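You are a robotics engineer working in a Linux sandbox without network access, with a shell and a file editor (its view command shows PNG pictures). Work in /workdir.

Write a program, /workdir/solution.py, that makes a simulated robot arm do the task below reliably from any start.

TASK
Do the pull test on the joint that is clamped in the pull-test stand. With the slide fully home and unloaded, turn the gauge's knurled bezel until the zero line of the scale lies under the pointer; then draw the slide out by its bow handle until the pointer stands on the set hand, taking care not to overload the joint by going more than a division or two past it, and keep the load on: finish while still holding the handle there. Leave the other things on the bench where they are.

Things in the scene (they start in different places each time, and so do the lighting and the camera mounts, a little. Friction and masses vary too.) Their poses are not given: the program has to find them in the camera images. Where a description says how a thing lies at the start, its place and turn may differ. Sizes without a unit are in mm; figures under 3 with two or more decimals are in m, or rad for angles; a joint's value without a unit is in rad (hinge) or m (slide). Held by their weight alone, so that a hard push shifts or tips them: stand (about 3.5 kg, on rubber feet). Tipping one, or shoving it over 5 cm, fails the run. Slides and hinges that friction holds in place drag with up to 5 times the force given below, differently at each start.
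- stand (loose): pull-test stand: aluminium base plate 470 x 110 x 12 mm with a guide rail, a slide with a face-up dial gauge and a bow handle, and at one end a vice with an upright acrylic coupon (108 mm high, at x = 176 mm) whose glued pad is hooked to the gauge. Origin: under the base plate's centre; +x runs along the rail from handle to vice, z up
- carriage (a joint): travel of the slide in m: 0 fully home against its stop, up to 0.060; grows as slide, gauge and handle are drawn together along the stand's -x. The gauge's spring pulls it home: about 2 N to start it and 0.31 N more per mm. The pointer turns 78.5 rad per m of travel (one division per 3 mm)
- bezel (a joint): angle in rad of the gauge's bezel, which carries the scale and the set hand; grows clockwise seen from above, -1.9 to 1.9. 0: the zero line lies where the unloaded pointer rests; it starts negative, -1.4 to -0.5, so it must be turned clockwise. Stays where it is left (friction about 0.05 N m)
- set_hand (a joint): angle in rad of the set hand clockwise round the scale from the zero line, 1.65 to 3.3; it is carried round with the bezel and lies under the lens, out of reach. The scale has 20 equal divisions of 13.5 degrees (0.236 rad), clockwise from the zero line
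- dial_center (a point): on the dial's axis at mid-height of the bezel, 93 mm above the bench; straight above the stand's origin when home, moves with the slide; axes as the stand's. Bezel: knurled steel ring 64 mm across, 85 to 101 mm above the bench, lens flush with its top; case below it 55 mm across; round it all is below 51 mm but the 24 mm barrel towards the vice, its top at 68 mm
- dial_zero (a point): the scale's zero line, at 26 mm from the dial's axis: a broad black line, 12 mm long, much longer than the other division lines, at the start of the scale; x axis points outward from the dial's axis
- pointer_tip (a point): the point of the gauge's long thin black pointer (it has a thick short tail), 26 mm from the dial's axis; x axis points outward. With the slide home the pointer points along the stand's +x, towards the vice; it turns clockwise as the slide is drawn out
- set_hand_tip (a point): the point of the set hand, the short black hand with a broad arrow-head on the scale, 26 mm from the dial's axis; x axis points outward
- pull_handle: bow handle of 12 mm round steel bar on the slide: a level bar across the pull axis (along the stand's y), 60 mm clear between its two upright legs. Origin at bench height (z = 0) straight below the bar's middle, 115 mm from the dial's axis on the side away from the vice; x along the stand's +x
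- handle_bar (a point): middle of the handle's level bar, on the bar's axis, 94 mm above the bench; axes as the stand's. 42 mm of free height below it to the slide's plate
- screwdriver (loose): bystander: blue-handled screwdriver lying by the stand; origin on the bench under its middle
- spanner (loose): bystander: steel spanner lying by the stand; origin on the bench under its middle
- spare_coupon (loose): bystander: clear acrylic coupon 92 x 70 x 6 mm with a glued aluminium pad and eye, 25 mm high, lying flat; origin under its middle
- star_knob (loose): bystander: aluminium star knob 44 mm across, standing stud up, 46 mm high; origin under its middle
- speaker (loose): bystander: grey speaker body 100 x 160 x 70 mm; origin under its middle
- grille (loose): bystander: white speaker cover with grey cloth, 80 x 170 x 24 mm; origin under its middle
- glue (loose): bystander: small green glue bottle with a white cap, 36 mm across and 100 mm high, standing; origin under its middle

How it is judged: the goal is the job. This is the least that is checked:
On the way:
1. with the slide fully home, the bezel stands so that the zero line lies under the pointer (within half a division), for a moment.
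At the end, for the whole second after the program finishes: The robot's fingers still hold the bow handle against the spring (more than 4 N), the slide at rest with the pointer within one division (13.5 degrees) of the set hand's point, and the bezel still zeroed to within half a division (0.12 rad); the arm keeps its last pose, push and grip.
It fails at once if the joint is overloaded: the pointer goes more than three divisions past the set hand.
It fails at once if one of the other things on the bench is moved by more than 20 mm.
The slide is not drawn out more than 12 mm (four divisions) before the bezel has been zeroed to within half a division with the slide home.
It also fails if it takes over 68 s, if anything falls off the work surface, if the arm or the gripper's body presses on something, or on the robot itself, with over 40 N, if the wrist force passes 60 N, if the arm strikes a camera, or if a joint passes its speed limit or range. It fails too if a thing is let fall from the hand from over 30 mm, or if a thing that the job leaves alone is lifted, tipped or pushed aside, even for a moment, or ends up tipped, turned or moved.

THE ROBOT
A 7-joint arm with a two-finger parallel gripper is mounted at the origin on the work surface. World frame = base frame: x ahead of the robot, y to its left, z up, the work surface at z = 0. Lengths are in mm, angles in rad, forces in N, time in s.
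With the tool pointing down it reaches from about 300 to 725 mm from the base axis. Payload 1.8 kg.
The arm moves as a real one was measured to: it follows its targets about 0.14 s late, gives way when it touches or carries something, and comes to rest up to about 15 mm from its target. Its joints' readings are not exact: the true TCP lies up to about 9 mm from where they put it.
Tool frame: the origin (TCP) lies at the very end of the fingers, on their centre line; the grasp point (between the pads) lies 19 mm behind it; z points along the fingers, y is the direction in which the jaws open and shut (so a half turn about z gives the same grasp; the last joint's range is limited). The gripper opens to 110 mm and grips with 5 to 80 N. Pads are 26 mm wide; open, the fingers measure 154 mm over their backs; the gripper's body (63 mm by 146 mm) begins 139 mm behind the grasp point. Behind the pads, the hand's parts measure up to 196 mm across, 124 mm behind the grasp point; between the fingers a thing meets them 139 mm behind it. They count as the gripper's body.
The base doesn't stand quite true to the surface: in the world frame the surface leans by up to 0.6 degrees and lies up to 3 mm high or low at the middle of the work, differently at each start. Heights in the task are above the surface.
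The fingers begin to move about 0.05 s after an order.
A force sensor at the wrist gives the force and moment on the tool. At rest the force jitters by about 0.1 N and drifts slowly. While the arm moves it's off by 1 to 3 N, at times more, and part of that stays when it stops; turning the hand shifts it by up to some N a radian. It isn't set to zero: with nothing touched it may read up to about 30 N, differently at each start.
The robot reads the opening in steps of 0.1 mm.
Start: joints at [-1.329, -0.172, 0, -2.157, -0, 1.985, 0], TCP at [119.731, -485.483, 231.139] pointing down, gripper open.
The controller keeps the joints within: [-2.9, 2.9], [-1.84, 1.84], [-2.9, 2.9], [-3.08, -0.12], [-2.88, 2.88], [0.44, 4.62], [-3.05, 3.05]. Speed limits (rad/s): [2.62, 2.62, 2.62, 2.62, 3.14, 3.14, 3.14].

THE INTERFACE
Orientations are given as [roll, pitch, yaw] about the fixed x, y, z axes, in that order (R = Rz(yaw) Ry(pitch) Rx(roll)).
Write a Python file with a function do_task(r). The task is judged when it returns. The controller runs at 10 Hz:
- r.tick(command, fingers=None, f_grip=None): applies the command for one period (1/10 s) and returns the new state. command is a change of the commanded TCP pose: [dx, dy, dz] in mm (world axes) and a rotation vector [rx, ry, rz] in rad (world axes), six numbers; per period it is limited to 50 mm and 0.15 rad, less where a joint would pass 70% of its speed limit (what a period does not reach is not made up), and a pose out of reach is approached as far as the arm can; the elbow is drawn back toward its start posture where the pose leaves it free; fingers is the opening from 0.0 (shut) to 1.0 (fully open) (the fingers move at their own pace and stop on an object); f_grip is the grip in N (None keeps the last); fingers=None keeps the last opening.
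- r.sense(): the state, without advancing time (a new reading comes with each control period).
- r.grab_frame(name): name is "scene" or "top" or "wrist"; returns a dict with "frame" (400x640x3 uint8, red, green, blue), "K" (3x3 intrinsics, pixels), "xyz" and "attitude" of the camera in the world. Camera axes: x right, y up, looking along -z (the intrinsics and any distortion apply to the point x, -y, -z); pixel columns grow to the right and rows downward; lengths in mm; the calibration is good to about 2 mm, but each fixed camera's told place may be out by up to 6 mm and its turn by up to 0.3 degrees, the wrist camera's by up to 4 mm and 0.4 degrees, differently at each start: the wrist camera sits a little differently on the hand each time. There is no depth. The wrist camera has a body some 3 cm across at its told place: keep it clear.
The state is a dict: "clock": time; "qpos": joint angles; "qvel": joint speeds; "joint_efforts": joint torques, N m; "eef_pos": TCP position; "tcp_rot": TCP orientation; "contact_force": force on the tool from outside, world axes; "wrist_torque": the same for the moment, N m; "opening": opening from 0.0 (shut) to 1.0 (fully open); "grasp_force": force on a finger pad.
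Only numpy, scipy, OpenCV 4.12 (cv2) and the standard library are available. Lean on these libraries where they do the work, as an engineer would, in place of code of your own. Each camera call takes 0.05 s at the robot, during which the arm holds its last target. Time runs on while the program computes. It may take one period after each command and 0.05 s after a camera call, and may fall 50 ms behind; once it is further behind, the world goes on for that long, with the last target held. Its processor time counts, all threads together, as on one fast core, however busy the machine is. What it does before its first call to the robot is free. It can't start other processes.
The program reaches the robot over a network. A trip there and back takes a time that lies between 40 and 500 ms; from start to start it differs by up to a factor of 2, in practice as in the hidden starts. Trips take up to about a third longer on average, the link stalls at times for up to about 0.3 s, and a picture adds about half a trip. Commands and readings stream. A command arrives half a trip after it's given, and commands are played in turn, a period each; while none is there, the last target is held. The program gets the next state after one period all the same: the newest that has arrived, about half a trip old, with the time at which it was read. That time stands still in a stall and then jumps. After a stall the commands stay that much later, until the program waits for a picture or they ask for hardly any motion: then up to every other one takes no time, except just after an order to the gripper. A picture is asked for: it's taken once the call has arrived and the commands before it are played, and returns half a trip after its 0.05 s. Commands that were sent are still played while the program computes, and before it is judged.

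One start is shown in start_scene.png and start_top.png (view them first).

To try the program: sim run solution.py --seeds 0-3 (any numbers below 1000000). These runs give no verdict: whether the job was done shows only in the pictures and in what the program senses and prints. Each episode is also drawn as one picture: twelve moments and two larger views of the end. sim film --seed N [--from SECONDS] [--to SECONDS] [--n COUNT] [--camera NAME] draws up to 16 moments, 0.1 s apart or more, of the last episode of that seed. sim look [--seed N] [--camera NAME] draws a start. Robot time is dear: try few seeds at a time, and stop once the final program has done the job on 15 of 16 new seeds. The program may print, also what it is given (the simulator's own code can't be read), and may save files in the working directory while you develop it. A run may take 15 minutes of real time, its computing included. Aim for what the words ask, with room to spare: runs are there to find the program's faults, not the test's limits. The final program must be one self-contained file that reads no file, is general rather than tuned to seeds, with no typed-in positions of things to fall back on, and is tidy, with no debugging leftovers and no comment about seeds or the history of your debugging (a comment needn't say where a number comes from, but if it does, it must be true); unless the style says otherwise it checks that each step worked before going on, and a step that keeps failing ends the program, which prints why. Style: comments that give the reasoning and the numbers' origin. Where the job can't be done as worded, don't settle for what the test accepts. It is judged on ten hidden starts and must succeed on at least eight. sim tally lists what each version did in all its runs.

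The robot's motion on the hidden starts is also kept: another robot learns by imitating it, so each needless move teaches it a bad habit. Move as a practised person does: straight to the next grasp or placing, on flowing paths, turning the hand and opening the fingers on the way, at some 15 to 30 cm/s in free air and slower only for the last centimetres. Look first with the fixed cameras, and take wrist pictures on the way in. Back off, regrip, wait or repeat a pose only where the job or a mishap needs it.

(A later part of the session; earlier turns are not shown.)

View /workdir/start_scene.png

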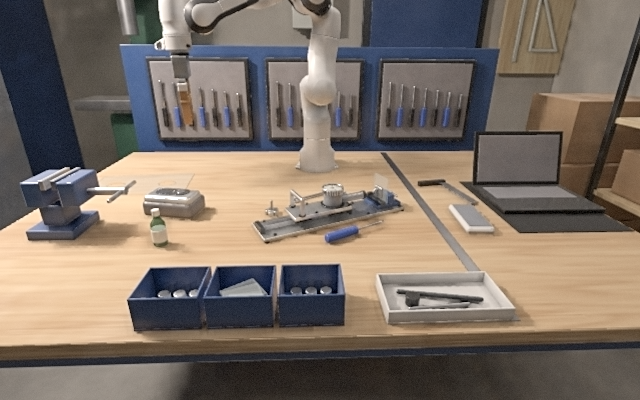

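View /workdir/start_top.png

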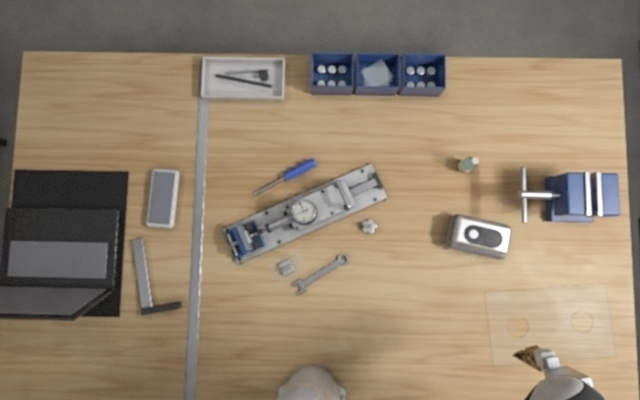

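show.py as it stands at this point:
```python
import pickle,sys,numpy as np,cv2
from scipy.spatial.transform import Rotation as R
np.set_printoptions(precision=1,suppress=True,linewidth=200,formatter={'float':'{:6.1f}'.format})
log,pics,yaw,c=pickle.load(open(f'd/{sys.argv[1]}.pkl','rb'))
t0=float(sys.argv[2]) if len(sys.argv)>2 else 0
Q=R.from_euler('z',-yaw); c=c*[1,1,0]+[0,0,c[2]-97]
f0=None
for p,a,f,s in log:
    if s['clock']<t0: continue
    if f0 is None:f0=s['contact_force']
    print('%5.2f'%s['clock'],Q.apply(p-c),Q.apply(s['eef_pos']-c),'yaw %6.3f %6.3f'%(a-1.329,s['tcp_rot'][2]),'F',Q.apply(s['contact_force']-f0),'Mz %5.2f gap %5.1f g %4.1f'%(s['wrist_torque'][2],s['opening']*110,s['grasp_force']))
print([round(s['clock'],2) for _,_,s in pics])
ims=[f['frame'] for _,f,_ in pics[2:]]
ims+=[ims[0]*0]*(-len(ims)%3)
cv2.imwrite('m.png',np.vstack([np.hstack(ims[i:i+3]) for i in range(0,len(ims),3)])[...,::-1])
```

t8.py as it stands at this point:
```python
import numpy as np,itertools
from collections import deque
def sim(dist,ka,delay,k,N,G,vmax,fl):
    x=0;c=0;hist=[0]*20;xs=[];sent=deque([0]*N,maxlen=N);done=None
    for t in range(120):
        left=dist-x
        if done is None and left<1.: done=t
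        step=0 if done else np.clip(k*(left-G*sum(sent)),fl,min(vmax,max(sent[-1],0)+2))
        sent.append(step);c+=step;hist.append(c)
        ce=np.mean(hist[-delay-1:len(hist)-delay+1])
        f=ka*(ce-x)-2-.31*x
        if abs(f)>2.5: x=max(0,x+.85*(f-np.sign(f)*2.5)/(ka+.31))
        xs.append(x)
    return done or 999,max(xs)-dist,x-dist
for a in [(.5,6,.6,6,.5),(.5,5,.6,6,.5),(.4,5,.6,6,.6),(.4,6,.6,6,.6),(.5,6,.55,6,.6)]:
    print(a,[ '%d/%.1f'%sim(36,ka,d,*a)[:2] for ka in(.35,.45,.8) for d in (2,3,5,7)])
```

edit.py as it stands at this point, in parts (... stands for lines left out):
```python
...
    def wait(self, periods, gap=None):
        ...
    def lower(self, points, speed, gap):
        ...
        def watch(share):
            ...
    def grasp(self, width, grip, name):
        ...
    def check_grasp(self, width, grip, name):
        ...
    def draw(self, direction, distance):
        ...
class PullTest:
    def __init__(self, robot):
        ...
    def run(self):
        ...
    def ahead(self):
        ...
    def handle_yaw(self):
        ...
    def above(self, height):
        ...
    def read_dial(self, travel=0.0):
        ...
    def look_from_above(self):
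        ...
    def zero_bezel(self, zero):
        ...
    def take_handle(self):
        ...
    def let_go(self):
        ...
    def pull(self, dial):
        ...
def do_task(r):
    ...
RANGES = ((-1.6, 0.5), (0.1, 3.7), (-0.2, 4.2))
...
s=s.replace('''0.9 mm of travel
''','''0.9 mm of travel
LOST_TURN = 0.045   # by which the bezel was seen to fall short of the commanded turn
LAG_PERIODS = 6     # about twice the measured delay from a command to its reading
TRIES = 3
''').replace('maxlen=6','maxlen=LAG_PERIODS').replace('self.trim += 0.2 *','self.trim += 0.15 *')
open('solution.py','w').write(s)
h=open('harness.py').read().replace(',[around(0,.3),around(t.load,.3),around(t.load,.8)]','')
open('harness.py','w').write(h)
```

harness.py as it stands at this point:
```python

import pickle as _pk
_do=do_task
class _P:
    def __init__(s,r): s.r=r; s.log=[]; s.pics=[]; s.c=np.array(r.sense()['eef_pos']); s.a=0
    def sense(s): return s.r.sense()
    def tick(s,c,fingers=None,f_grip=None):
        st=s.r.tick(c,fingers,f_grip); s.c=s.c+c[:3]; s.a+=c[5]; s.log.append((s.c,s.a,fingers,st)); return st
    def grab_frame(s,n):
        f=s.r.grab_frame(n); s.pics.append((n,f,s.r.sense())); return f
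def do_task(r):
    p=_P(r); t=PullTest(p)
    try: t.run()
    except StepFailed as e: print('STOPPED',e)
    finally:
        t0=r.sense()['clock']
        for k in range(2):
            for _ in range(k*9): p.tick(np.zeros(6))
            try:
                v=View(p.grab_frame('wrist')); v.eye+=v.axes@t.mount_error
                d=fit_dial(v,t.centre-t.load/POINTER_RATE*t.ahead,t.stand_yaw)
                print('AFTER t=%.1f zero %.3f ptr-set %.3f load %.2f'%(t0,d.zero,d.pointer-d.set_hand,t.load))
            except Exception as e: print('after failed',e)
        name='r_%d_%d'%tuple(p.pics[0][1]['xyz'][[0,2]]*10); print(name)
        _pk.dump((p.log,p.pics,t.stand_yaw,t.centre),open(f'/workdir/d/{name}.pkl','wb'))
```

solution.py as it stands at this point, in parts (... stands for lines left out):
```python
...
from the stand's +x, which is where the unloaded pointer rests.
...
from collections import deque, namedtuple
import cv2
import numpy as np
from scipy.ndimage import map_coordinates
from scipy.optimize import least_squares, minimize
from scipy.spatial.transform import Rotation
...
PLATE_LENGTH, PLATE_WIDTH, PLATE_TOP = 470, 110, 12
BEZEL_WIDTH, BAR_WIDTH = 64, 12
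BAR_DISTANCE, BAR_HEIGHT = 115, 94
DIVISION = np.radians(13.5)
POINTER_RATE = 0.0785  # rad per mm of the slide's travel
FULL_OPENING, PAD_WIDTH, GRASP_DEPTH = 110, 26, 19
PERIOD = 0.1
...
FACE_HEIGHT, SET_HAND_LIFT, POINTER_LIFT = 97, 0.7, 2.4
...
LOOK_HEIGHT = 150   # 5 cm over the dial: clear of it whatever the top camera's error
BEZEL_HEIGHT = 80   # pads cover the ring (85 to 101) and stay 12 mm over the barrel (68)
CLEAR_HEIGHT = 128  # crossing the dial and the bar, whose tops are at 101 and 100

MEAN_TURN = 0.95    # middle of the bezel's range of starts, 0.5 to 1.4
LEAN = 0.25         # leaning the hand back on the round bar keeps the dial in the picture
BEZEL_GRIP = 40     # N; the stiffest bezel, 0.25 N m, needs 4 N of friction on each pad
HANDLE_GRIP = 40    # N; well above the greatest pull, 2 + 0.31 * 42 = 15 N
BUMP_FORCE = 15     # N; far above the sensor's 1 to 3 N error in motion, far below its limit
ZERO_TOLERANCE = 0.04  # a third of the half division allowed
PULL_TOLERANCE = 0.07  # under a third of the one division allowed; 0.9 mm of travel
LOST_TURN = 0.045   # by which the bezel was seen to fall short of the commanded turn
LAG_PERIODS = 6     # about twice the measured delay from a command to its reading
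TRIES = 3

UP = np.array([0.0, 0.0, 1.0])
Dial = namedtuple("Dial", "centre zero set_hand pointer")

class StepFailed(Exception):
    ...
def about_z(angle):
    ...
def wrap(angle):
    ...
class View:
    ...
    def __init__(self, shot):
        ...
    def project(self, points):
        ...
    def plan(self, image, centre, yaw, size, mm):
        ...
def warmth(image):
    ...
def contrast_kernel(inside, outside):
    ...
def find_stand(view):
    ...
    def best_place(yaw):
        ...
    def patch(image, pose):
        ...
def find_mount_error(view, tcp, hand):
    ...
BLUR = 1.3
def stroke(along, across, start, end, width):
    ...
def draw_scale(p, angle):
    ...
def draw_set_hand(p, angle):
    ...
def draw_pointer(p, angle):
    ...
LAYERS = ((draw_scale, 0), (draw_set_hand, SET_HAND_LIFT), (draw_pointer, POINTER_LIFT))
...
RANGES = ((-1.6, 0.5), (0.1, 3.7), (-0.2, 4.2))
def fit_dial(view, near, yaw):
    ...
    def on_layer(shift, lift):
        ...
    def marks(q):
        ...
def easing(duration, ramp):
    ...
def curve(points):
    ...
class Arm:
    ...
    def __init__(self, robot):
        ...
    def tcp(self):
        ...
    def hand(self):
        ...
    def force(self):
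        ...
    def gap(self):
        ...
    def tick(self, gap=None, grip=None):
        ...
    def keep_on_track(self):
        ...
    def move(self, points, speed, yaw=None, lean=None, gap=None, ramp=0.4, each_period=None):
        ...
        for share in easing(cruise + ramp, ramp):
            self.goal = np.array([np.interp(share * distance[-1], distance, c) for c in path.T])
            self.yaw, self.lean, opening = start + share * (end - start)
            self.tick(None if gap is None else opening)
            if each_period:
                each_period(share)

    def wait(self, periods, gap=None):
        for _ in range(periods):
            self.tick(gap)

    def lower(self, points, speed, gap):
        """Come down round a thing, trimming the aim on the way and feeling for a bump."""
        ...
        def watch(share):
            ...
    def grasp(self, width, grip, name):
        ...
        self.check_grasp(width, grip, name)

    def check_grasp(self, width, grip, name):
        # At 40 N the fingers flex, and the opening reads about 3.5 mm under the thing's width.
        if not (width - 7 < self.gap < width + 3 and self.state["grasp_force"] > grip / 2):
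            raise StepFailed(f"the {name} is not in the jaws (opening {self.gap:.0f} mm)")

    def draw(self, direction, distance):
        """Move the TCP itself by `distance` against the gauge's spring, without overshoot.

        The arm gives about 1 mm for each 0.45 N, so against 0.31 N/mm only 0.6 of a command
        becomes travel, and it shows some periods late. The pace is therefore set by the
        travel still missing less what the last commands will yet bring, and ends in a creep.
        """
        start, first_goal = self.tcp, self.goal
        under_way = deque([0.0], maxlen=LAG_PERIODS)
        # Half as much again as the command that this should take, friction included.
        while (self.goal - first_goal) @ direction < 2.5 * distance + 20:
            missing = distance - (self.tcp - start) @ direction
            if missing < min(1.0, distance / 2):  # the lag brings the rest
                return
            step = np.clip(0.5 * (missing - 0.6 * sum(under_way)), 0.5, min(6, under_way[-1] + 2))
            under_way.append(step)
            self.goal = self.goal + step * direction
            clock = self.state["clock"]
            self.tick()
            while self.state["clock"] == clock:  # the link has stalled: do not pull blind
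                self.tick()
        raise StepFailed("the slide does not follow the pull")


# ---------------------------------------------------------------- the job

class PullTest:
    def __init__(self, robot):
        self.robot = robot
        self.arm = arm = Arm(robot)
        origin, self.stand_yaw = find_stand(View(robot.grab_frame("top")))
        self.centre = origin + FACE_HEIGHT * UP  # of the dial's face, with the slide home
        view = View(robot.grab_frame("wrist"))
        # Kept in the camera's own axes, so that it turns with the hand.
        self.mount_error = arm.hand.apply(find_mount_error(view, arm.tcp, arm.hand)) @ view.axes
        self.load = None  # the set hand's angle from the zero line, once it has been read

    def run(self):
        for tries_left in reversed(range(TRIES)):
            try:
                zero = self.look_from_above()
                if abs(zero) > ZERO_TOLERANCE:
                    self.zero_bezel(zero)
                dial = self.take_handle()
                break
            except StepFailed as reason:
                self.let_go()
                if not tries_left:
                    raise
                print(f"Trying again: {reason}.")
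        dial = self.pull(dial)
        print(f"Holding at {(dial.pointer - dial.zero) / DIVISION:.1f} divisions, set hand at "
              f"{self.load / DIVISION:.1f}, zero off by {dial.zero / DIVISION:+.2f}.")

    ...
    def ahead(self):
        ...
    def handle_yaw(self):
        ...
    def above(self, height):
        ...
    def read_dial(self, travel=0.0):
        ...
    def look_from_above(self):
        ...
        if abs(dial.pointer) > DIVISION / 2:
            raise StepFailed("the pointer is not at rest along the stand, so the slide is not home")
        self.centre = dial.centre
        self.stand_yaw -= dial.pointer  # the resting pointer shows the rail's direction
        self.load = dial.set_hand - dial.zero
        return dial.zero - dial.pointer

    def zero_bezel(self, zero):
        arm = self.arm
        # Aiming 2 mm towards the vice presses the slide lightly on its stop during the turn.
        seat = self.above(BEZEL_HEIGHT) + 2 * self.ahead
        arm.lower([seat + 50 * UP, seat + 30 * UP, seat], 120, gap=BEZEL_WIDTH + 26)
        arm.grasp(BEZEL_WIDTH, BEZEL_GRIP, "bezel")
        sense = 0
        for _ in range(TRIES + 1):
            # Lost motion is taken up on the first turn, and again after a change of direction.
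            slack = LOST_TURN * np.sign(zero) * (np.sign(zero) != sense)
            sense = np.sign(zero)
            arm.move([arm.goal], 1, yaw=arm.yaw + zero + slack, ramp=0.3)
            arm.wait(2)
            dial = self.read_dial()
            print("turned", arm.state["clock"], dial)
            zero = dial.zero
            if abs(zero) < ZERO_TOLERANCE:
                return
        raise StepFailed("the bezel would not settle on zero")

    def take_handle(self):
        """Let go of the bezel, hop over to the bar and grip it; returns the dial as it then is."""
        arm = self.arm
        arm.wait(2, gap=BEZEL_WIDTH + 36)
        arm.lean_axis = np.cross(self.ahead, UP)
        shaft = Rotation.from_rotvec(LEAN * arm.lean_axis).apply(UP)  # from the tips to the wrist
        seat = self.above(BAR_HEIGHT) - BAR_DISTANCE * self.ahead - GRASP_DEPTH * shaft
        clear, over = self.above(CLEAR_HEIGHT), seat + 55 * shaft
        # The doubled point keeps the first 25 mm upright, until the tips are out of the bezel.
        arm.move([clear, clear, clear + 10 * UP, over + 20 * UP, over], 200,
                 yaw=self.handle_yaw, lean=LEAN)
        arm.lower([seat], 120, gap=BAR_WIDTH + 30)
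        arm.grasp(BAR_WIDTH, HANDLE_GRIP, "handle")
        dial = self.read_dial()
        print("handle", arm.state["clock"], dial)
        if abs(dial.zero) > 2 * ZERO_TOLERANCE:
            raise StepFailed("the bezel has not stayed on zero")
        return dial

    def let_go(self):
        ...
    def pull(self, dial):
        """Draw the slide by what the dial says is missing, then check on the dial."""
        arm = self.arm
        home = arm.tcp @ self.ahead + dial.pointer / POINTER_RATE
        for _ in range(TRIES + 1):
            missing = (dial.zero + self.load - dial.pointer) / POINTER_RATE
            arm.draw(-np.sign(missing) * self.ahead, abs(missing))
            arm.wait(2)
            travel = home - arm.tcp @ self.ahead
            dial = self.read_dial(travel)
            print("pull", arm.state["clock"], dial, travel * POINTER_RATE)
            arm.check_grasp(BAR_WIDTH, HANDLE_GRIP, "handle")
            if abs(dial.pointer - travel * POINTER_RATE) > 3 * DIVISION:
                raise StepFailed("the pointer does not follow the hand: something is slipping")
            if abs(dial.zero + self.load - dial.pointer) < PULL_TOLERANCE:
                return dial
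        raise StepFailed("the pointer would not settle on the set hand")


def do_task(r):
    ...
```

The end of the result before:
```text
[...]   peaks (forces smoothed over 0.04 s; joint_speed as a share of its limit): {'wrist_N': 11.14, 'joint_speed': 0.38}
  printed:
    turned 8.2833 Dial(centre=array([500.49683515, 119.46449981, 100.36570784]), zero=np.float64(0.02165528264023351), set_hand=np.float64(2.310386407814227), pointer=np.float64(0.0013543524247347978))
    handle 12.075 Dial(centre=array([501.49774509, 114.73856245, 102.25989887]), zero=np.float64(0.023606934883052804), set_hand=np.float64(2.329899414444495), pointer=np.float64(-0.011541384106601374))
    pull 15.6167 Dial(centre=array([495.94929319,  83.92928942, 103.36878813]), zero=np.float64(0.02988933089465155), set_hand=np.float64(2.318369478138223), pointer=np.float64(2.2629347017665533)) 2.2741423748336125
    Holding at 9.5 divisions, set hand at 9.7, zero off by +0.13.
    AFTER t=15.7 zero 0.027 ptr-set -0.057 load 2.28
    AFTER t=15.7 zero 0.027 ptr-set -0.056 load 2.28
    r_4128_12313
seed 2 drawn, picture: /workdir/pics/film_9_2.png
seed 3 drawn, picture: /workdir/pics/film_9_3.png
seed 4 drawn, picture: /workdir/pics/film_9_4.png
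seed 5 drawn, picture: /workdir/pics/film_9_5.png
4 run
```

```bash
cd /workdir; python3 show.py r_4128_12313 3.3
```

View /workdir/m.png

```text
 3.37 [ -72.4   31.7  191.4] [-154.9   68.7  206.0] yaw  0.486  0.231 F [   0.0    0.0    0.0] Mz  0.16 gap 110.0 g  0.0
 3.47 [ -48.2   22.6  184.5] [-128.4   59.1  202.5] yaw  0.563  0.306 F [  -2.1    3.3   -2.2] Mz  0.18 gap 110.0 g  0.0
 3.57 [ -27.0   14.6  176.2] [-101.8   49.8  198.2] yaw  0.631  0.382 F [  -1.7   -0.7   -1.7] Mz  0.19 gap 110.0 g  0.0
 3.67 [ -11.3    8.6  166.6] [ -77.1   40.6  193.0] yaw  0.687  0.458 F [  -0.2    0.8   -3.3] Mz  0.21 gap 110.0 g  0.0
 3.68 [  -2.5    5.3  156.9] [ -73.1   39.1  192.0] yaw  0.725  0.471 F [   0.6   -0.3   -2.1] Mz  0.21 gap 110.0 g  0.0
 3.87 [   0.1    4.3  149.8] [ -32.6   23.7  178.2] yaw  0.747  0.599 F [  -0.4   -1.7   -3.4] Mz  0.24 gap 110.0 g  0.0
 3.96 [   0.4    4.2  146.9] [ -17.1   17.9  169.0] yaw  0.756  0.650 F [  -0.2   -0.8   -1.5] Mz  0.25 gap 110.0 g  0.0
 4.07 [   0.4    4.2  146.6] [  -4.9   13.5  157.3] yaw  0.757  0.694 F [   0.2   -1.0   -1.3] Mz  0.24 gap 110.0 g  0.0
 4.47 [   0.4    4.1  146.2] [  -0.2    9.6  142.1] yaw  0.757  0.736 F [  -0.6    0.4   -1.7] Mz  0.24 gap 110.0 g  0.0
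 4.58 [   0.7    3.3  142.8] [   0.1    8.9  142.8] yaw  0.757  0.737 F [  -1.1   -0.2   -1.5] Mz  0.24 gap 109.9 g  0.0
 4.67 [   1.2    2.0  135.2] [   0.2    8.7  143.0] yaw  0.757  0.739 F [  -1.1   -0.2   -1.8] Mz  0.25 gap 109.1 g  0.0
 4.78 [   1.7    0.9  124.6] [   0.2    8.4  142.8] yaw  0.757  0.740 F [  -1.5    0.9   -1.4] Mz  0.25 gap 107.6 g  0.0
 4.88 [   1.9    0.3  113.4] [   0.7    6.7  140.7] yaw  0.757  0.744 F [  -1.1    1.5   -1.3] Mz  0.24 gap 104.9 g  0.0
 4.97 [   2.0    0.1  102.3] [   1.7    4.0  134.6] yaw  0.757  0.748 F [  -0.6    1.3   -1.8] Mz  0.24 gap 101.6 g  0.0
 5.08 [   1.9   -0.3   91.6] [   2.4    2.0  124.3] yaw  0.757  0.752 F [   0.8    0.6   -1.6] Mz  0.24 gap  98.3 g  0.0
 5.17 [   1.8   -0.5   83.9] [   2.6    1.2  112.8] yaw  0.757  0.756 F [  -1.1   -1.2   -0.9] Mz  0.25 gap  95.3 g  0.0
 5.25 [   1.7   -0.6   80.5] [   2.7    0.9  102.0] yaw  0.757  0.759 F [  -0.8    0.2   -1.4] Mz  0.24 gap  93.1 g  0.0
 5.38 [   1.6   -0.7   80.1] [   2.6    1.1   88.3] yaw  0.757  0.763 F [  -0.8    0.7   -2.8] Mz  0.25 gap  90.6 g  0.0
 5.47 [   1.4   -1.1   80.1] [   2.6    1.3   81.8] yaw  0.757  0.764 F [  -0.7    0.0   -3.3] Mz  0.25 gap  90.2 g  0.0
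 5.58 [   1.3   -1.2   80.1] [   2.7    1.2   78.6] yaw  0.757  0.764 F [  -1.1   -0.5   -2.3] Mz  0.25 gap  87.2 g  0.0
 5.67 [   1.2   -1.4   80.3] [   2.7    1.0   78.4] yaw  0.757  0.764 F [  -1.5   -0.0   -2.3] Mz  0.25 gap  82.1 g  0.0
 5.77 [   1.1   -1.6   80.6] [   2.7    0.8   78.4] yaw  0.757  0.764 F [  -1.3    0.0   -1.6] Mz  0.25 gap  77.1 g  0.0
 5.88 [   1.1   -1.6   80.6] [   2.5    0.7   78.4] yaw  0.757  0.764 F [  -1.6    0.1   -1.7] Mz  0.25 gap  70.9 g  0.0
 5.97 [   1.1   -1.6   80.6] [   2.3    0.6   78.3] yaw  0.757  0.764 F [  -1.6   -0.4   -1.9] Mz  0.26 gap  66.1 g  0.4
 6.07 [   1.1   -1.6   80.6] [   1.5   -0.6   78.4] yaw  0.757  0.763 F [  -1.7   -1.2   -2.7] Mz  0.26 gap  62.4 g  4.3
 6.17 [   1.1   -1.6   80.6] [   1.5   -0.6   78.4] yaw  0.757  0.763 F [  -1.9   -0.2   -1.2] Mz  0.19 gap  60.6 g 40.0
 6.28 [   1.1   -1.6   80.6] [   1.5   -0.6   78.3] yaw  0.757  0.763 F [  -1.4    0.4    0.7] Mz  0.18 gap  60.6 g 40.0
 6.38 [   1.1   -1.6   80.6] [   1.5   -0.6   78.3] yaw  0.749  0.764 F [  -1.4    0.9    1.8] Mz  0.16 gap  60.6 g 40.0
 6.47 [   1.1   -1.6   80.6] [   1.5   -0.7   78.3] yaw  0.690  0.763 F [  -1.7    1.3    2.5] Mz  0.24 gap  60.6 g 40.0
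 6.57 [   1.1   -1.6   80.6] [   1.5   -0.7   78.3] yaw  0.582  0.757 F [  -1.8    1.1    2.5] Mz  0.35 gap  60.6 g 40.0
 6.67 [   1.1   -1.6   80.6] [   1.5   -0.7   78.3] yaw  0.465  0.713 F [  -1.6    0.7    3.2] Mz  0.35 gap  60.6 g 40.0
 6.77 [   1.1   -1.6   80.6] [   1.4   -0.7   78.3] yaw  0.348  0.640 F [  -2.8    2.4    2.3] Mz  0.34 gap  60.6 g 40.0
 6.88 [   1.1   -1.6   80.6] [   1.4   -0.8   78.3] yaw  0.232  0.529 F [  -0.6    1.0    2.1] Mz  0.32 gap  60.6 g 40.0
 6.97 [   1.1   -1.6   80.6] [   1.3   -0.9   78.3] yaw  0.115  0.418 F [  -1.7    1.2    2.0] Mz  0.32 gap  60.6 g 39.9
 7.08 [   1.1   -1.6   80.6] [   1.2   -0.9   78.3] yaw -0.001  0.304 F [  -2.4    2.1    2.7] Mz  0.29 gap  60.6 g 39.9
 7.17 [   1.1   -1.6   80.6] [   1.1   -1.0   78.3] yaw -0.118  0.188 F [  -1.4    3.2    3.2] Mz  0.27 gap  60.6 g 39.9
 7.28 [   1.1   -1.6   80.6] [   1.0   -1.0   78.3] yaw -0.235  0.072 F [  -2.7    1.1    3.4] Mz  0.25 gap  60.6 g 39.9
 7.37 [   1.1   -1.6   80.6] [   1.0   -1.0   78.2] yaw -0.351 -0.034 F [  -1.5    1.0    2.4] Mz  0.21 gap  60.6 g 39.9
 7.46 [   1.1   -1.6   80.6] [   0.9   -1.1   78.2] yaw -0.468 -0.141 F [  -2.8    0.7    1.6] Mz  0.19 gap  60.6 g 40.0
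 7.58 [   1.1   -1.6   80.6] [   0.8   -1.1   78.2] yaw -0.577 -0.277 F [  -2.3    2.1    0.3] Mz  0.17 gap  60.6 g 40.0
 7.67 [   1.1   -1.6   80.6] [   0.7   -1.1   78.2] yaw -0.635 -0.383 F [  -2.1    3.4    0.9] Mz  0.14 gap  60.6 g 40.0
 7.78 [   1.1   -1.6   80.6] [   0.6   -1.1   78.1] yaw -0.643 -0.497 F [  -1.8    2.5    1.8] Mz  0.10 gap  60.6 g 40.0
 7.88 [   1.1   -1.6   80.6] [   0.5   -1.2   78.1] yaw -0.643 -0.569 F [  -3.0    2.8    1.3] Mz  0.07 gap  60.6 g 40.0
 7.97 [   1.1   -1.6   80.6] [   0.5   -1.2   78.1] yaw -0.643 -0.603 F [  -1.7    3.2    1.9] Mz  0.06 gap  60.6 g 40.0
 8.43 [   1.1   -1.6   80.6] [   0.5   -1.2   78.1] yaw -0.643 -0.624 F [  -1.8    3.6    2.3] Mz  0.06 gap  60.6 g 40.0
 8.54 [   1.1   -1.6   80.6] [   0.3   -1.2   78.0] yaw -0.643 -0.626 F [  -0.0    0.6   -1.9] Mz -0.04 gap  72.2 g  0.0
 8.65 [   1.1   -1.6   81.3] [  -0.1   -1.4   78.0] yaw -0.641 -0.628 F [  -0.3    0.1   -1.6] Mz -0.04 gap  96.5 g  0.0
 8.74 [   0.8   -1.6   87.1] [  -0.3   -1.4   78.0] yaw -0.626 -0.629 F [  -0.6    0.1   -2.0] Mz -0.03 gap  99.5 g  0.0
 8.84 [   0.2   -1.6  100.2] [  -0.4   -1.5   78.0] yaw -0.591 -0.629 F [  -0.5    0.3   -1.7] Mz -0.03 gap  99.9 g  0.0
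 8.95 [  -2.3   -1.6  118.1] [  -0.9   -2.1   78.5] yaw -0.543 -0.627 F [   0.1    0.7   -2.2] Mz -0.03 gap 100.0 g  0.0
 9.04 [ -15.6   -1.6  130.7] [  -0.8   -3.9   82.4] yaw -0.494 -0.608 F [   0.4    0.7   -3.1] Mz -0.04 gap 100.0 g  0.0
 9.14 [ -33.8   -1.6  135.6] [  -1.4   -5.4   93.2] yaw -0.444 -0.572 F [   0.5    0.6   -1.6] Mz -0.02 gap 100.0 g  0.0
 9.24 [ -52.5   -1.6  138.2] [  -7.2   -7.2  108.7] yaw -0.395 -0.525 F [   0.3    1.5   -0.7] Mz -0.01 gap 100.0 g  0.0
 9.28 [ -71.4   -1.6  139.4] [ -11.6   -8.5  115.3] yaw -0.346 -0.504 F [   0.3    1.5   -1.3] Mz -0.01 gap 100.0 g  0.0
 9.45 [ -90.3   -1.6  139.5] [ -40.1  -13.9  133.6] yaw -0.297 -0.429 F [  -1.6    0.7   -1.0] Mz -0.00 gap 100.0 g  0.0
 9.55 [-108.4   -1.6  137.9] [ -55.7  -14.4  136.3] yaw -0.250 -0.410 F [  -1.8   -0.4   -1.6] Mz -0.01 gap 100.0 g  0.0
 9.62 [-120.9   -1.6  134.3] [ -62.8  -13.0  135.9] yaw -0.217 -0.384 F [   0.1   -0.0   -1.2] Mz  0.00 gap 100.0 g  0.0
 9.75 [-124.7   -1.6  130.2] [ -77.9  -11.0  133.5] yaw -0.202 -0.327 F [  -0.3   -0.7   -1.5] Mz  0.02 gap 100.0 g  0.0
 9.85 [-124.8   -1.6  129.4] [ -96.2  -11.0  131.5] yaw -0.200 -0.281 F [  -1.2   -0.1   -1.0] Mz  0.04 gap 100.0 g  0.0
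 9.95 [-124.7   -1.6  129.0] [-115.4  -11.2  129.0] yaw -0.200 -0.245 F [  -2.3    1.6   -1.9] Mz  0.04 gap 100.0 g  0.0
10.03 [-123.9   -1.6  125.7] [-127.1  -10.5  126.5] yaw -0.200 -0.226 F [  -3.5    0.6   -1.0] Mz  0.04 gap 100.0 g  0.0
10.13 [-122.0   -1.6  118.4] [-132.9   -8.5  124.0] yaw -0.200 -0.214 F [  -2.0    0.0   -1.7] Mz  0.04 gap  99.9 g  0.0
10.25 [-119.4   -1.6  108.1] [-131.6   -6.8  122.8] yaw -0.200 -0.207 F [  -1.9    0.2   -2.2] Mz  0.06 gap  98.2 g  0.0
10.35 [-116.6   -1.6   97.5] [-128.7   -5.5  122.1] yaw -0.200 -0.203 F [  -0.8    0.7   -1.3] Mz  0.05 gap  93.7 g  0.0
10.44 [-113.1   -0.7   87.4] [-125.7   -4.5  120.4] yaw -0.200 -0.201 F [  -0.5    0.8   -1.1] Mz  0.05 gap  87.2 g  0.0
10.55 [-110.7   -0.1   80.2] [-122.3   -3.3  115.6] yaw -0.200 -0.201 F [  -1.0    0.6   -1.1] Mz  0.05 gap  74.8 g  0.0
10.65 [-109.6    0.4   77.0] [-119.3   -1.8  107.8] yaw -0.200 -0.200 F [  -0.4    0.7   -2.0] Mz  0.05 gap  63.4 g  0.0
10.75 [-109.4    0.7   76.7] [-116.4   -0.4   97.8] yaw -0.200 -0.201 F [  -0.2   -0.1   -2.0] Mz  0.06 gap  52.5 g  0.0
10.85 [-109.3    0.8   76.7] [-113.8    1.0   87.6] yaw -0.200 -0.200 F [  -1.0    0.2   -2.4] Mz  0.05 gap  45.4 g  0.0
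10.95 [-109.2    0.7   76.8] [-111.9    2.1   79.8] yaw -0.200 -0.199 F [  -0.4    0.4   -2.2] Mz  0.05 gap  42.6 g  0.0
11.04 [-109.1    0.3   76.8] [-110.9    2.6   76.0] yaw -0.200 -0.198 F [  -0.7    0.2   -1.5] Mz  0.05 gap  42.5 g  0.0
11.13 [-109.1   -0.0   76.8] [-110.3    2.6   75.0] yaw -0.200 -0.198 F [  -0.8    0.2   -2.0] Mz  0.05 gap  42.7 g  0.0
11.24 [-109.1   -0.0   76.8] [-109.9    2.4   75.0] yaw -0.200 -0.198 F [  -0.9   -0.1   -2.1] Mz  0.05 gap  33.6 g  0.0
11.35 [-109.1   -0.0   76.8] [-109.6    2.3   75.1] yaw -0.200 -0.198 F [  -1.0    0.1   -1.7] Mz  0.04 gap  23.2 g  0.0
11.45 [-109.1   -0.0   76.8] [-109.6    2.2   75.1] yaw -0.200 -0.198 F [  -1.2    0.4   -1.9] Mz  0.05 gap  15.2 g  0.3
11.55 [-109.1   -0.0   76.8] [-111.2    2.0   75.0] yaw -0.200 -0.199 F [  -4.2    0.8   -3.4] Mz  0.12 gap  10.9 g  2.3
11.65 [-109.1   -0.0   76.8] [-111.4    2.0   74.9] yaw -0.200 -0.199 F [  -3.2    0.8   -2.2] Mz  0.17 gap   8.4 g 40.0
11.75 [-109.1   -0.0   76.8] [-111.5    2.0   74.9] yaw -0.200 -0.199 F [  -2.6    1.4   -2.4] Mz  0.17 gap   8.4 g 40.0
12.22 [-111.1   -0.0   76.8] [-111.5    2.0   74.9] yaw -0.200 -0.199 F [  -2.2    1.0   -2.3] Mz  0.16 gap   8.4 g 40.0
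12.30 [-115.1   -0.0   76.8] [-111.6    2.0   74.9] yaw -0.200 -0.199 F [  -1.4    1.3   -2.6] Mz  0.15 gap   8.4 g 40.0
12.42 [-121.1   -0.0   76.8] [-111.7    2.0   74.9] yaw -0.200 -0.198 F [   0.3    0.9   -2.8] Mz  0.13 gap   8.4 g 40.0
12.51 [-127.1   -0.0   76.8] [-111.8    2.0   74.9] yaw -0.200 -0.197 F [   1.6    1.4   -2.9] Mz  0.13 gap   8.4 g 40.0
12.62 [-133.1   -0.0   76.8] [-113.3    1.9   74.9] yaw -0.200 -0.196 F [   2.4    1.5   -1.8] Mz  0.14 gap   8.4 g 40.0
12.72 [-139.1   -0.0   76.8] [-116.1    1.9   74.8] yaw -0.200 -0.195 F [   3.9    1.5   -0.5] Mz  0.13 gap   8.4 g 40.0
12.82 [-142.6   -0.0   76.8] [-120.0    1.9   74.7] yaw -0.200 -0.195 F [   4.5    1.5    0.6] Mz  0.13 gap   8.4 g 40.0
12.93 [-143.6   -0.0   76.8] [-123.5    1.9   74.7] yaw -0.200 -0.195 F [   5.0    1.3    1.2] Mz  0.12 gap   8.4 g 40.0
13.01 [-144.1   -0.0   76.8] [-125.7    1.9   74.7] yaw -0.200 -0.195 F [   5.1    2.0    1.2] Mz  0.12 gap   8.4 g 40.0
13.12 [-144.9   -0.0   76.8] [-127.3    1.9   74.7] yaw -0.200 -0.195 F [   6.1    1.5    0.4] Mz  0.10 gap   8.4 g 40.1
13.22 [-146.4   -0.0   76.8] [-127.6    1.9   74.7] yaw -0.200 -0.195 F [   6.1    1.3    0.3] Mz  0.08 gap   8.4 g 40.1
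13.31 [-149.1   -0.0   76.8] [-127.8    1.9   74.7] yaw -0.200 -0.195 F [   6.2    1.1    0.1] Mz  0.08 gap   8.4 g 40.1
13.40 [-152.7   -0.0   76.8] [-128.3    1.9   74.7] yaw -0.200 -0.195 F [   6.8    1.2    0.3] Mz  0.07 gap   8.4 g 40.1
13.53 [-156.1   -0.0   76.8] [-129.8    1.9   74.6] yaw -0.200 -0.195 F [   7.0    1.1    0.8] Mz  0.05 gap   8.4 g 40.1
13.62 [-158.0   -0.0   76.8] [-131.8    1.9   74.6] yaw -0.200 -0.194 F [   7.9    0.8    0.2] Mz  0.03 gap   8.4 g 40.1
13.72 [-158.5   -0.0   76.8] [-133.9    1.9   74.6] yaw -0.200 -0.195 F [   8.4    0.1    0.0] Mz  0.01 gap   8.4 g 40.1
13.82 [-159.0   -0.0   76.8] [-135.6    1.8   74.6] yaw -0.200 -0.195 F [   8.6    0.3   -0.4] Mz -0.01 gap   8.4 g 40.1
13.92 [-159.5   -0.0   76.8] [-136.3    1.8   74.6] yaw -0.200 -0.195 F [   8.8    0.1   -0.3] Mz -0.02 gap   8.4 g 40.1
14.01 [-160.0   -0.0   76.8] [-136.4    1.8   74.6] yaw -0.200 -0.195 F [   8.7    0.0   -0.4] Mz -0.04 gap   8.4 g 40.1
14.12 [-160.5   -0.0   76.8] [-136.4    1.8   74.6] yaw -0.200 -0.194 F [   8.9    0.3   -0.7] Mz -0.04 gap   8.4 g 40.1
14.22 [-161.5   -0.0   76.8] [-136.6    1.8   74.6] yaw -0.200 -0.194 F [   9.2    0.1   -0.7] Mz -0.04 gap   8.4 g 40.1
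14.32 [-162.7   -0.0   76.8] [-136.9    1.8   74.6] yaw -0.200 -0.194 F [   9.0   -0.1   -0.8] Mz -0.05 gap   8.4 g 40.1
14.40 [-163.5   -0.0   76.8] [-137.3    1.8   74.6] yaw -0.200 -0.194 F [   9.3   -0.4   -0.6] Mz -0.05 gap   8.4 g 40.1
14.53 [-164.1   -0.0   76.8] [-138.1    1.8   74.6] yaw -0.200 -0.194 F [   9.5   -0.1   -0.8] Mz -0.06 gap   8.4 g 40.1
14.62 [-164.6   -0.0   76.8] [-138.7    1.8   74.6] yaw -0.200 -0.194 F [   9.5   -0.2   -1.0] Mz -0.07 gap   8.4 g 40.1
14.72 [-165.1   -0.0   76.8] [-139.2    1.8   74.6] yaw -0.200 -0.194 F [   9.9   -0.3   -1.0] Mz -0.07 gap   8.4 g 40.1
14.82 [-165.6   -0.0   76.8] [-139.5    1.8   74.6] yaw -0.200 -0.194 F [   9.8   -0.2   -1.3] Mz -0.07 gap   8.4 g 40.1
14.93 [-166.1   -0.0   76.8] [-139.7    1.8   74.6] yaw -0.200 -0.194 F [   9.7   -0.4   -1.3] Mz -0.07 gap   8.4 g 40.1
15.03 [-166.6   -0.0   76.8] [-139.9    1.8   74.6] yaw -0.200 -0.194 F [  10.1   -0.3   -1.2] Mz -0.08 gap   8.4 g 40.1
15.11 [-167.1   -0.0   76.8] [-140.2    1.8   74.6] yaw -0.200 -0.194 F [  10.1   -0.2   -1.6] Mz -0.09 gap   8.4 g 40.1
15.22 [-167.1   -0.0   76.8] [-140.5    1.8   74.6] yaw -0.200 -0.194 F [   9.9   -0.2   -1.4] Mz -0.08 gap   8.4 g 40.1
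15.26 [-167.1   -0.0   76.8] [-140.6    1.8   74.6] yaw -0.200 -0.194 F [  10.1   -0.1   -1.7] Mz -0.09 gap   8.4 g 40.1
16.02 [-167.1   -0.0   76.8] [-141.0    1.8   74.6] yaw -0.200 -0.194 F [  10.1   -0.7   -1.9] Mz -0.09 gap   8.4 g 40.1
16.10 [-167.1   -0.0   76.8] [-141.0    1.8   74.6] yaw -0.200 -0.194 F [  10.0   -0.5   -1.7] Mz -0.10 gap   8.4 g 40.1
16.22 [-167.1   -0.0   76.8] [-141.0    1.8   74.6] yaw -0.200 -0.194 F [  10.1   -0.6   -2.0] Mz -0.10 gap   8.4 g 40.1
16.30 [-167.1   -0.0   76.8] [-141.0    1.8   74.6] yaw -0.200 -0.194 F [  10.1   -0.6   -1.8] Mz -0.10 gap   8.4 g 40.1
16.42 [-167.1   -0.0   76.8] [-141.0    1.8   74.6] yaw -0.200 -0.194 F [  10.0   -0.3   -1.8] Mz -0.10 gap   8.4 g 40.1
16.51 [-167.1   -0.0   76.8] [-141.0    1.8   74.6] yaw -0.200 -0.194 F [  10.4   -0.6   -1.9] Mz -0.10 gap   8.4 g 40.1
16.59 [-167.1   -0.0   76.8] [-141.0    1.8   74.6] yaw -0.200 -0.194 F [  10.1   -0.5   -2.1] Mz -0.10 gap   8.4 g 40.1
16.72 [-167.1   -0.0   76.8] [-141.0    1.8   74.6] yaw -0.200 -0.194 F [  10.2   -0.4   -2.0] Mz -0.10 gap   8.4 g 40.1
16.82 [-167.1   -0.0   76.8] [-141.0    1.8   74.6] yaw -0.200 -0.194 F [  10.2   -0.5   -2.1] Mz -0.10 gap   8.4 g 40.1
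[0.12, 0.48, 4.33, 8.28, 12.07, 15.62, 15.87, 17.04]
```

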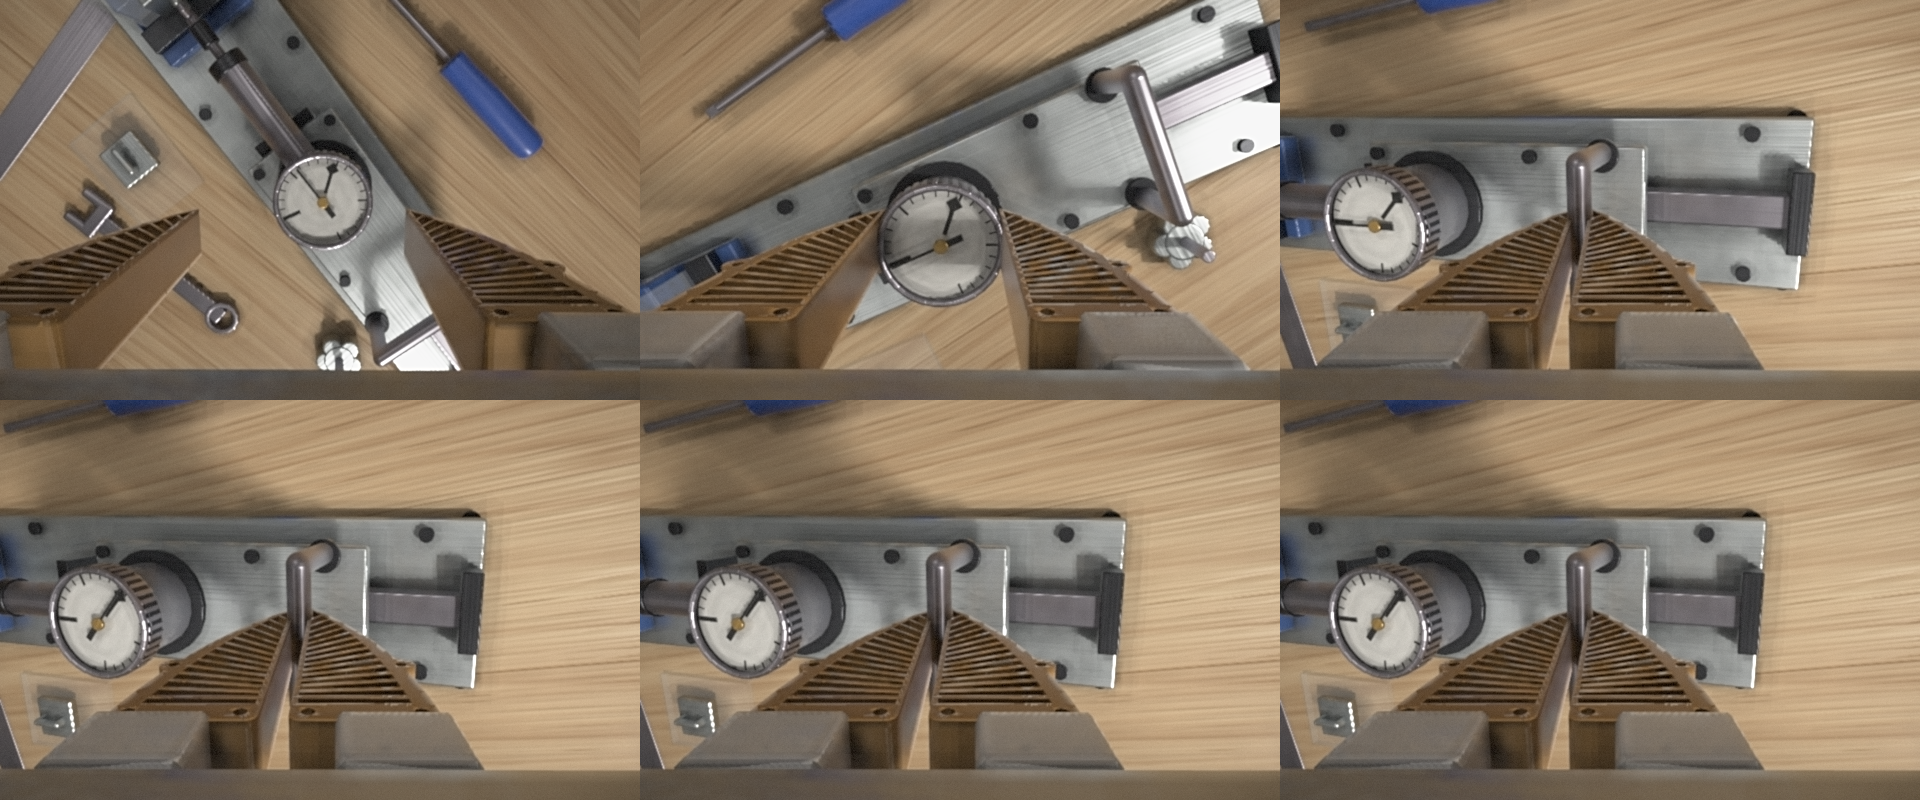

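```bash
cd /workdir; cat > t8.py <<'E'
import numpy as np
def sim(dist,ka,delay,k,G,a,vmax,fl,tr=False):
    x=0;c=0;hist=[0]*20;xs=[];u=0;done=None;step=0;st=[]
    for t in range(120):
        left=dist-x
        if done is None and left<.5: done=t
        step=0 if done else np.clip(k*(left-G*u),fl,min(vmax,step+2))
        u=a*u+step;c+=step;hist.append(c);st.append(step)
        ce=np.mean(hist[-delay-1:len(hist)-delay+1])
        f=ka*(ce-x)-2-.31*x
        if abs(f)>2.5: x=max(0,x+.85*(f-np.sign(f)*2.5)/(ka+.31))
        xs.append(x)
    if tr: print('    ',np.round(st[:done],1).tolist())
    return done or 999,max(xs)-dist
for a in [(.16,0,0,5,.5),(.14,0,0,5,.5),(.25,.6,.75,5,.5),(.3,.6,.8,5,.5),(.25,.6,.8,5,.5),(.4,.6,.8,5,.5),(.25,.6,.8,4,.5)]:
    print(a,[ '%d/%.1f'%sim(40,ka,d,*a)[:2] for ka in(.35,.45,.7) for d in (2,3,5,7)]); sim(36,.42,3,*a,tr=True)
E
python3 t8.py
```

```text
(0.16, 0, 0, 5, 0.5) ['40/0.0', '38/0.4', '30/0.9', '27/4.1', '35/0.0', '33/0.5', '25/1.5', '24/6.0', '29/0.2', '26/0.6', '20/3.2', '21/9.5']
     [2.0, 4.0, 5.0, 5.0, 5.0, 5.0, 5.0, 5.0, 4.7, 4.2, 3.7, 3.3, 2.9, 2.5, 2.2, 1.9, 1.6, 1.4, 1.2, 1.1, 0.9, 0.8, 0.7, 0.6, 0.5, 0.5, 0.5, 0.5, 0.5, 0.5, 0.5, 0.5, 0.5]
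(0.14, 0, 0, 5, 0.5) ['44/0.0', '42/0.3', '36/0.9', '29/2.7', '39/0.2', '37/0.5', '29/1.0', '25/4.3', '32/0.2', '30/0.7', '22/2.0', '21/7.4']
     [2.0, 4.0, 5.0, 5.0, 5.0, 5.0, 4.8, 4.5, 4.1, 3.7, 3.3, 3.0, 2.6, 2.3, 2.1, 1.9, 1.7, 1.5, 1.3, 1.2, 1.0, 0.9, 0.8, 0.7, 0.6, 0.6, 0.5, 0.5, 0.5, 0.5, 0.5, 0.5, 0.5, 0.5, 0.5, 0.5, 0.5]
(0.25, 0.6, 0.75, 5, 0.5) ['45/0.0', '44/0.4', '40/0.9', '29/1.6', '40/0.1', '39/0.5', '34/1.1', '25/3.1', '34/0.2', '33/0.7', '24/1.2', '21/6.1']
     [2.0, 4.0, 5.0, 5.0, 5.0, 5.0, 5.0, 5.0, 4.7, 3.9, 3.3, 2.7, 2.3, 2.0, 1.7, 1.6, 1.4, 1.3, 1.2, 1.1, 1.0, 0.9, 0.8, 0.7, 0.7, 0.6, 0.5, 0.5, 0.5, 0.5, 0.5, 0.5, 0.5, 0.5, 0.5, 0.5, 0.5, 0.5, 0.5]
(0.3, 0.6, 0.8, 5, 0.5) ['47/0.1', '46/0.4', '43/0.9', '32/1.5', '42/0.1', '41/0.5', '37/0.9', '25/2.3', '36/0.3', '35/0.7', '26/1.3', '21/5.4']
     [2.0, 4.0, 5.0, 5.0, 5.0, 5.0, 5.0, 5.0, 5.0, 4.1, 3.3, 2.6, 2.0, 1.7, 1.4, 1.3, 1.2, 1.2, 1.1, 1.0, 1.0, 0.9, 0.8, 0.7, 0.7, 0.6, 0.6, 0.5, 0.5, 0.5, 0.5, 0.5, 0.5, 0.5, 0.5, 0.5, 0.5, 0.5, 0.5, 0.5]
(0.25, 0.6, 0.8, 5, 0.5) ['49/0.1', '48/0.4', '45/0.9', '36/1.4', '44/0.2', '43/0.5', '40/1.1', '27/1.6', '37/0.1', '36/0.5', '30/1.5', '22/4.4']
     [2.0, 4.0, 5.0, 5.0, 5.0, 5.0, 5.0, 5.0, 4.3, 3.5, 2.9, 2.4, 2.0, 1.7, 1.6, 1.4, 1.3, 1.2, 1.2, 1.1, 1.0, 0.9, 0.9, 0.8, 0.7, 0.7, 0.6, 0.6, 0.5, 0.5, 0.5, 0.5, 0.5, 0.5, 0.5, 0.5, 0.5, 0.5, 0.5, 0.5, 0.5, 0.5]
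(0.4, 0.6, 0.8, 5, 0.5) ['44/-0.0', '43/0.3', '41/0.9', '27/1.7', '40/0.2', '39/0.5', '33/1.1', '24/3.6', '34/0.2', '33/0.6', '22/1.4', '21/6.9']
     [2.0, 4.0, 5.0, 5.0, 5.0, 5.0, 5.0, 5.0, 5.0, 5.0, 4.1, 3.0, 2.2, 1.6, 1.2, 1.1, 1.0, 1.0, 1.0, 1.0, 1.0, 0.9, 0.8, 0.7, 0.6, 0.6, 0.5, 0.5, 0.5, 0.5, 0.5, 0.5, 0.5, 0.5, 0.5, 0.5, 0.5, 0.5]
(0.25, 0.6, 0.8, 4, 0.5) ['51/0.2', '49/0.2', '47/0.9', '39/1.3', '45/0.1', '44/0.4', '41/1.0', '31/1.6', '38/0.1', '37/0.5', '32/1.4', '25/3.6']
     [2.0, 4.0, 4.0, 4.0, 4.0, 4.0, 4.0, 4.0, 4.0, 4.0, 4.0, 3.3, 2.8, 2.3, 2.0, 1.7, 1.5, 1.4, 1.3, 1.2, 1.1, 1.0, 0.9, 0.9, 0.8, 0.7, 0.7, 0.6, 0.6, 0.5, 0.5, 0.5, 0.5, 0.5, 0.5, 0.5, 0.5, 0.5, 0.5, 0.5, 0.5, 0.5, 0.5, 0.5]
```

```bash
cd /workdir; python3 - <<'E'
import re
s=open('solution.py').read()
a=s.index('    def draw(self'); b=s.index('# ---------------------------------------------------------------- the job')
s=s[:a]+'''    def draw(self, direction, distance):
        """Move the TCP itself by `distance` against the gauge's spring, ending in a creep.

        The arm was measured to give 1 mm for each 0.45 N or so. Against 0.31 N/mm only 0.6 of
        a command becomes travel, and it shows 3 to 4 periods late. Commanding 0.14 of what is
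        missing each period keeps gain times delay under 1/e, so the approach does not overshoot.
        """
        start, commanded, step = self.tcp, 0.0, 0.0
        # It takes about distance / 0.6 + 10 mm; far more than that means the slide is stuck.
        while commanded < 2.5 * distance + 20:
            missing = distance - (self.tcp - start) @ direction
            if missing < 0.4:  # the commands still under way bring the rest
                return
            step = np.clip(0.14 * missing, 0.5, min(5, step + 2))
            commanded += step
            self.goal = self.goal + step * direction
            clock = self.state["clock"]
            self.tick()
            while self.state["clock"] == clock:  # the link has stalled: do not pull blind
                self.tick()
        raise StepFailed("the slide does not follow the pull")


'''+s[b:]
s=re.sub(r' *print\("(turned|handle|pull)".*\n','',s)
s=s.replace('BUMP_FORCE = 15 ','BUMP_FORCE = 12 ').replace('# by which the bezel was seen','# about what the bezel was seen').replace('first 25 mm upright, until the tips are out of the bezel','rise nearly upright until the tips are above the bezel')
s=s.replace('''            arm.move([arm.goal], 1, yaw=arm.yaw + zero + slack, ramp=0.3)
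            arm.wait(2)
            dial = self.read_dial()
            zero = dial.zero
''','''            arm.turn(zero + slack)  # yaw runs anticlockwise, so this takes `zero` away
            arm.wait(2)  # the arm's lag
            zero = self.read_dial().zero
''').replace('''            arm.wait(2)
            travel''','''            arm.wait(2)  # the arm's lag
            travel''').replace('''    def wait(self,''','''    def turn(self, angle):
        """Turn the hand on the spot; with no distance to go, the turn alone sets the pace."""
        self.move([self.goal], np.inf, yaw=self.yaw + angle, ramp=0.3)

    def wait(self,''').replace('''    def zero_bezel(self, zero):
''','''    def zero_bezel(self, zero):
        """Grip the ring and turn it by the angle read, then check on the dial before letting go."""
''').replace('''class PullTest:
    def __init__(self, robot):
''','''class PullTest:
    def __init__(self, robot):
        """Find the stand and calibrate the wrist camera while the arm is still at rest."""
''').replace('''    def run(self):
''','''    def run(self):
        # Until the load goes on, any mishap is mended by letting go and looking afresh. Once it
        # is on, a failure leaves the handle held, since letting go would snap the slide home.
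''')
open('solution.py','w').write(s)
h=open('harness.py').read().replace("_do=do_task\n",'''_rd=PullTest.read_dial
def _rd2(s,travel=0.):
    d=_rd(s,travel); s.notes=getattr(s,'notes',[])+['%.1fs z%.3f s%.3f p%.3f'%(s.arm.state['clock'],*d[1:])]; return d
PullTest.read_dial=_rd2
''').replace("        t0=r","        print(' | '.join(t.notes))\n        t0=r")
open('harness.py','w').write(h)
E
cat > fault.py <<'E'

_look=PullTest.look_from_above; _th=PullTest.take_handle; _n=[0,0]
def _l(s):
    z=_look(s); _n[0]+=1
    if _n[0]==1: s.centre=s.centre+[0,0,32]   # jaws shut above the bezel
    return z
def _t(s):
    _n[1]+=1
    if _n[1]==1: s.arm.turn(.2); s.arm.wait(3)  # knock the bezel off zero
    return _th(s)
PullTest.look_from_above=_l; PullTest.take_handle=_t
E
cat solution.py fault.py harness.py > devf.py; cat solution.py harness.py > dev.py; sim run devf.py --seeds 6; sim run dev.py --seeds 7-10
```

```text
seed 6: ran (34.74 s, 0.28 s of it while the program computed)
  peaks (forces smoothed over 0.04 s; joint_speed as a share of its limit): {'wrist_N': 13.08, 'joint_speed': 0.31}
  printed:
    Trying again: the bezel is not in the jaws (opening 9 mm).
    Trying again: the bezel has not stayed on zero.
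    Holding at 11.5 divisions, set hand at 11.4, zero off by +0.01.
    4.0s z-0.513 s2.176 p-0.009 | 9.1s z-0.507 s2.187 p-0.010 | 12.7s z0.013 s2.704 p-0.002 | 17.3s z-0.125 s2.573 p0.005 | 20.4s z-0.124 s2.562 p0.003 | 23.3s z-0.004 s2.681 p-0.001 | 26.8s z-0.002 s2.691 p0.001 | 32.2s z0.002 s2.696 p2.704
    AFTER t=32.2 zero 0.002 ptr-set 0.006 load 2.69
    AFTER t=32.2 zero 0.002 ptr-set -0.003 load 2.69
    r_4483_12373
seed 6 drawn, picture: /workdir/pics/film_10_6.png
1 run
seed 7: ran (17.96 s, 0.53 s of it while the program computed)
  peaks (forces smoothed over 0.04 s; joint_speed as a share of its limit): {'wrist_N': 15.39, 'joint_speed': 0.35}
  printed:
    Holding at 12.9 divisions, set hand at 13.1, zero off by +0.13.
    3.6s z-1.161 s1.937 p-0.004 | 7.2s z0.028 s3.137 p-0.006 | 10.8s z0.030 s3.132 p-0.001 | 15.2s z0.031 s3.137 p3.060
    AFTER t=15.3 zero 0.033 ptr-set -0.105 load 3.10
    AFTER t=15.3 zero 0.033 ptr-set -0.116 load 3.10
    r_3942_12259
seed 8: ran (18.06 s, 0.47 s of it while the program computed)
  peaks (forces smoothed over 0.04 s; joint_speed as a share of its limit): {'wrist_N': 10.45, 'joint_speed': 0.35}
  printed:
    Holding at 8.1 divisions, set hand at 8.2, zero off by +0.08.
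    3.9s z-1.090 s0.835 p0.001 | 7.5s z0.010 s1.938 p-0.002 | 11.0s z0.016 s1.951 p-0.000 | 15.3s z0.019 s1.948 p1.936
    AFTER t=15.3 zero 0.019 ptr-set -0.012 load 1.93
    AFTER t=15.3 zero 0.018 ptr-set -0.011 load 1.93
    r_4364_12387
seed 9: ran (21.17 s, 0.68 s of it while the program computed)
  peaks (forces smoothed over 0.04 s; joint_speed as a share of its limit): {'wrist_N': 13.99, 'joint_speed': 0.36}
  printed:
    Trying again: the dial could not be read in the wrist pictures.
    STOPPED the pointer does not follow the hand: something is slipping
    3.6s z-0.757 s2.392 p0.001 | 10.3s z0.023 s3.176 p-0.017 | 14.1s z0.039 s3.213 p0.002 | 18.3s z0.039 s3.207 p2.648
    AFTER t=18.4 zero 0.039 ptr-set -0.563 load 3.15
    AFTER t=18.4 zero 0.039 ptr-set -0.572 load 3.15
    r_4204_12463
seed 10: ran (19.03 s, 0.47 s of it while the program computed)
  peaks (forces smoothed over 0.04 s; joint_speed as a share of its limit): {'wrist_N': 10.18, 'joint_speed': 0.33}
  printed:
    Holding at 8.0 divisions, set hand at 7.9, zero off by +0.03.
    4.3s z-0.943 s0.927 p-0.004 | 8.3s z-0.002 s1.873 p-0.013 | 12.1s z0.005 s1.888 p-0.005 | 16.2s z0.007 s1.882 p1.888
    AFTER t=16.3 zero 0.007 ptr-set 0.006 load 1.87
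    AFTER t=16.3 zero 0.007 ptr-set 0.008 load 1.87
    r_4471_12528
seed 7 drawn, picture: /workdir/pics/film_14_7.png
seed 8 drawn, picture: /workdir/pics/film_14_8.png
seed 9 drawn, picture: /workdir/pics/film_14_9.png
seed 10 drawn, picture: /workdir/pics/film_14_10.png
4 run
```

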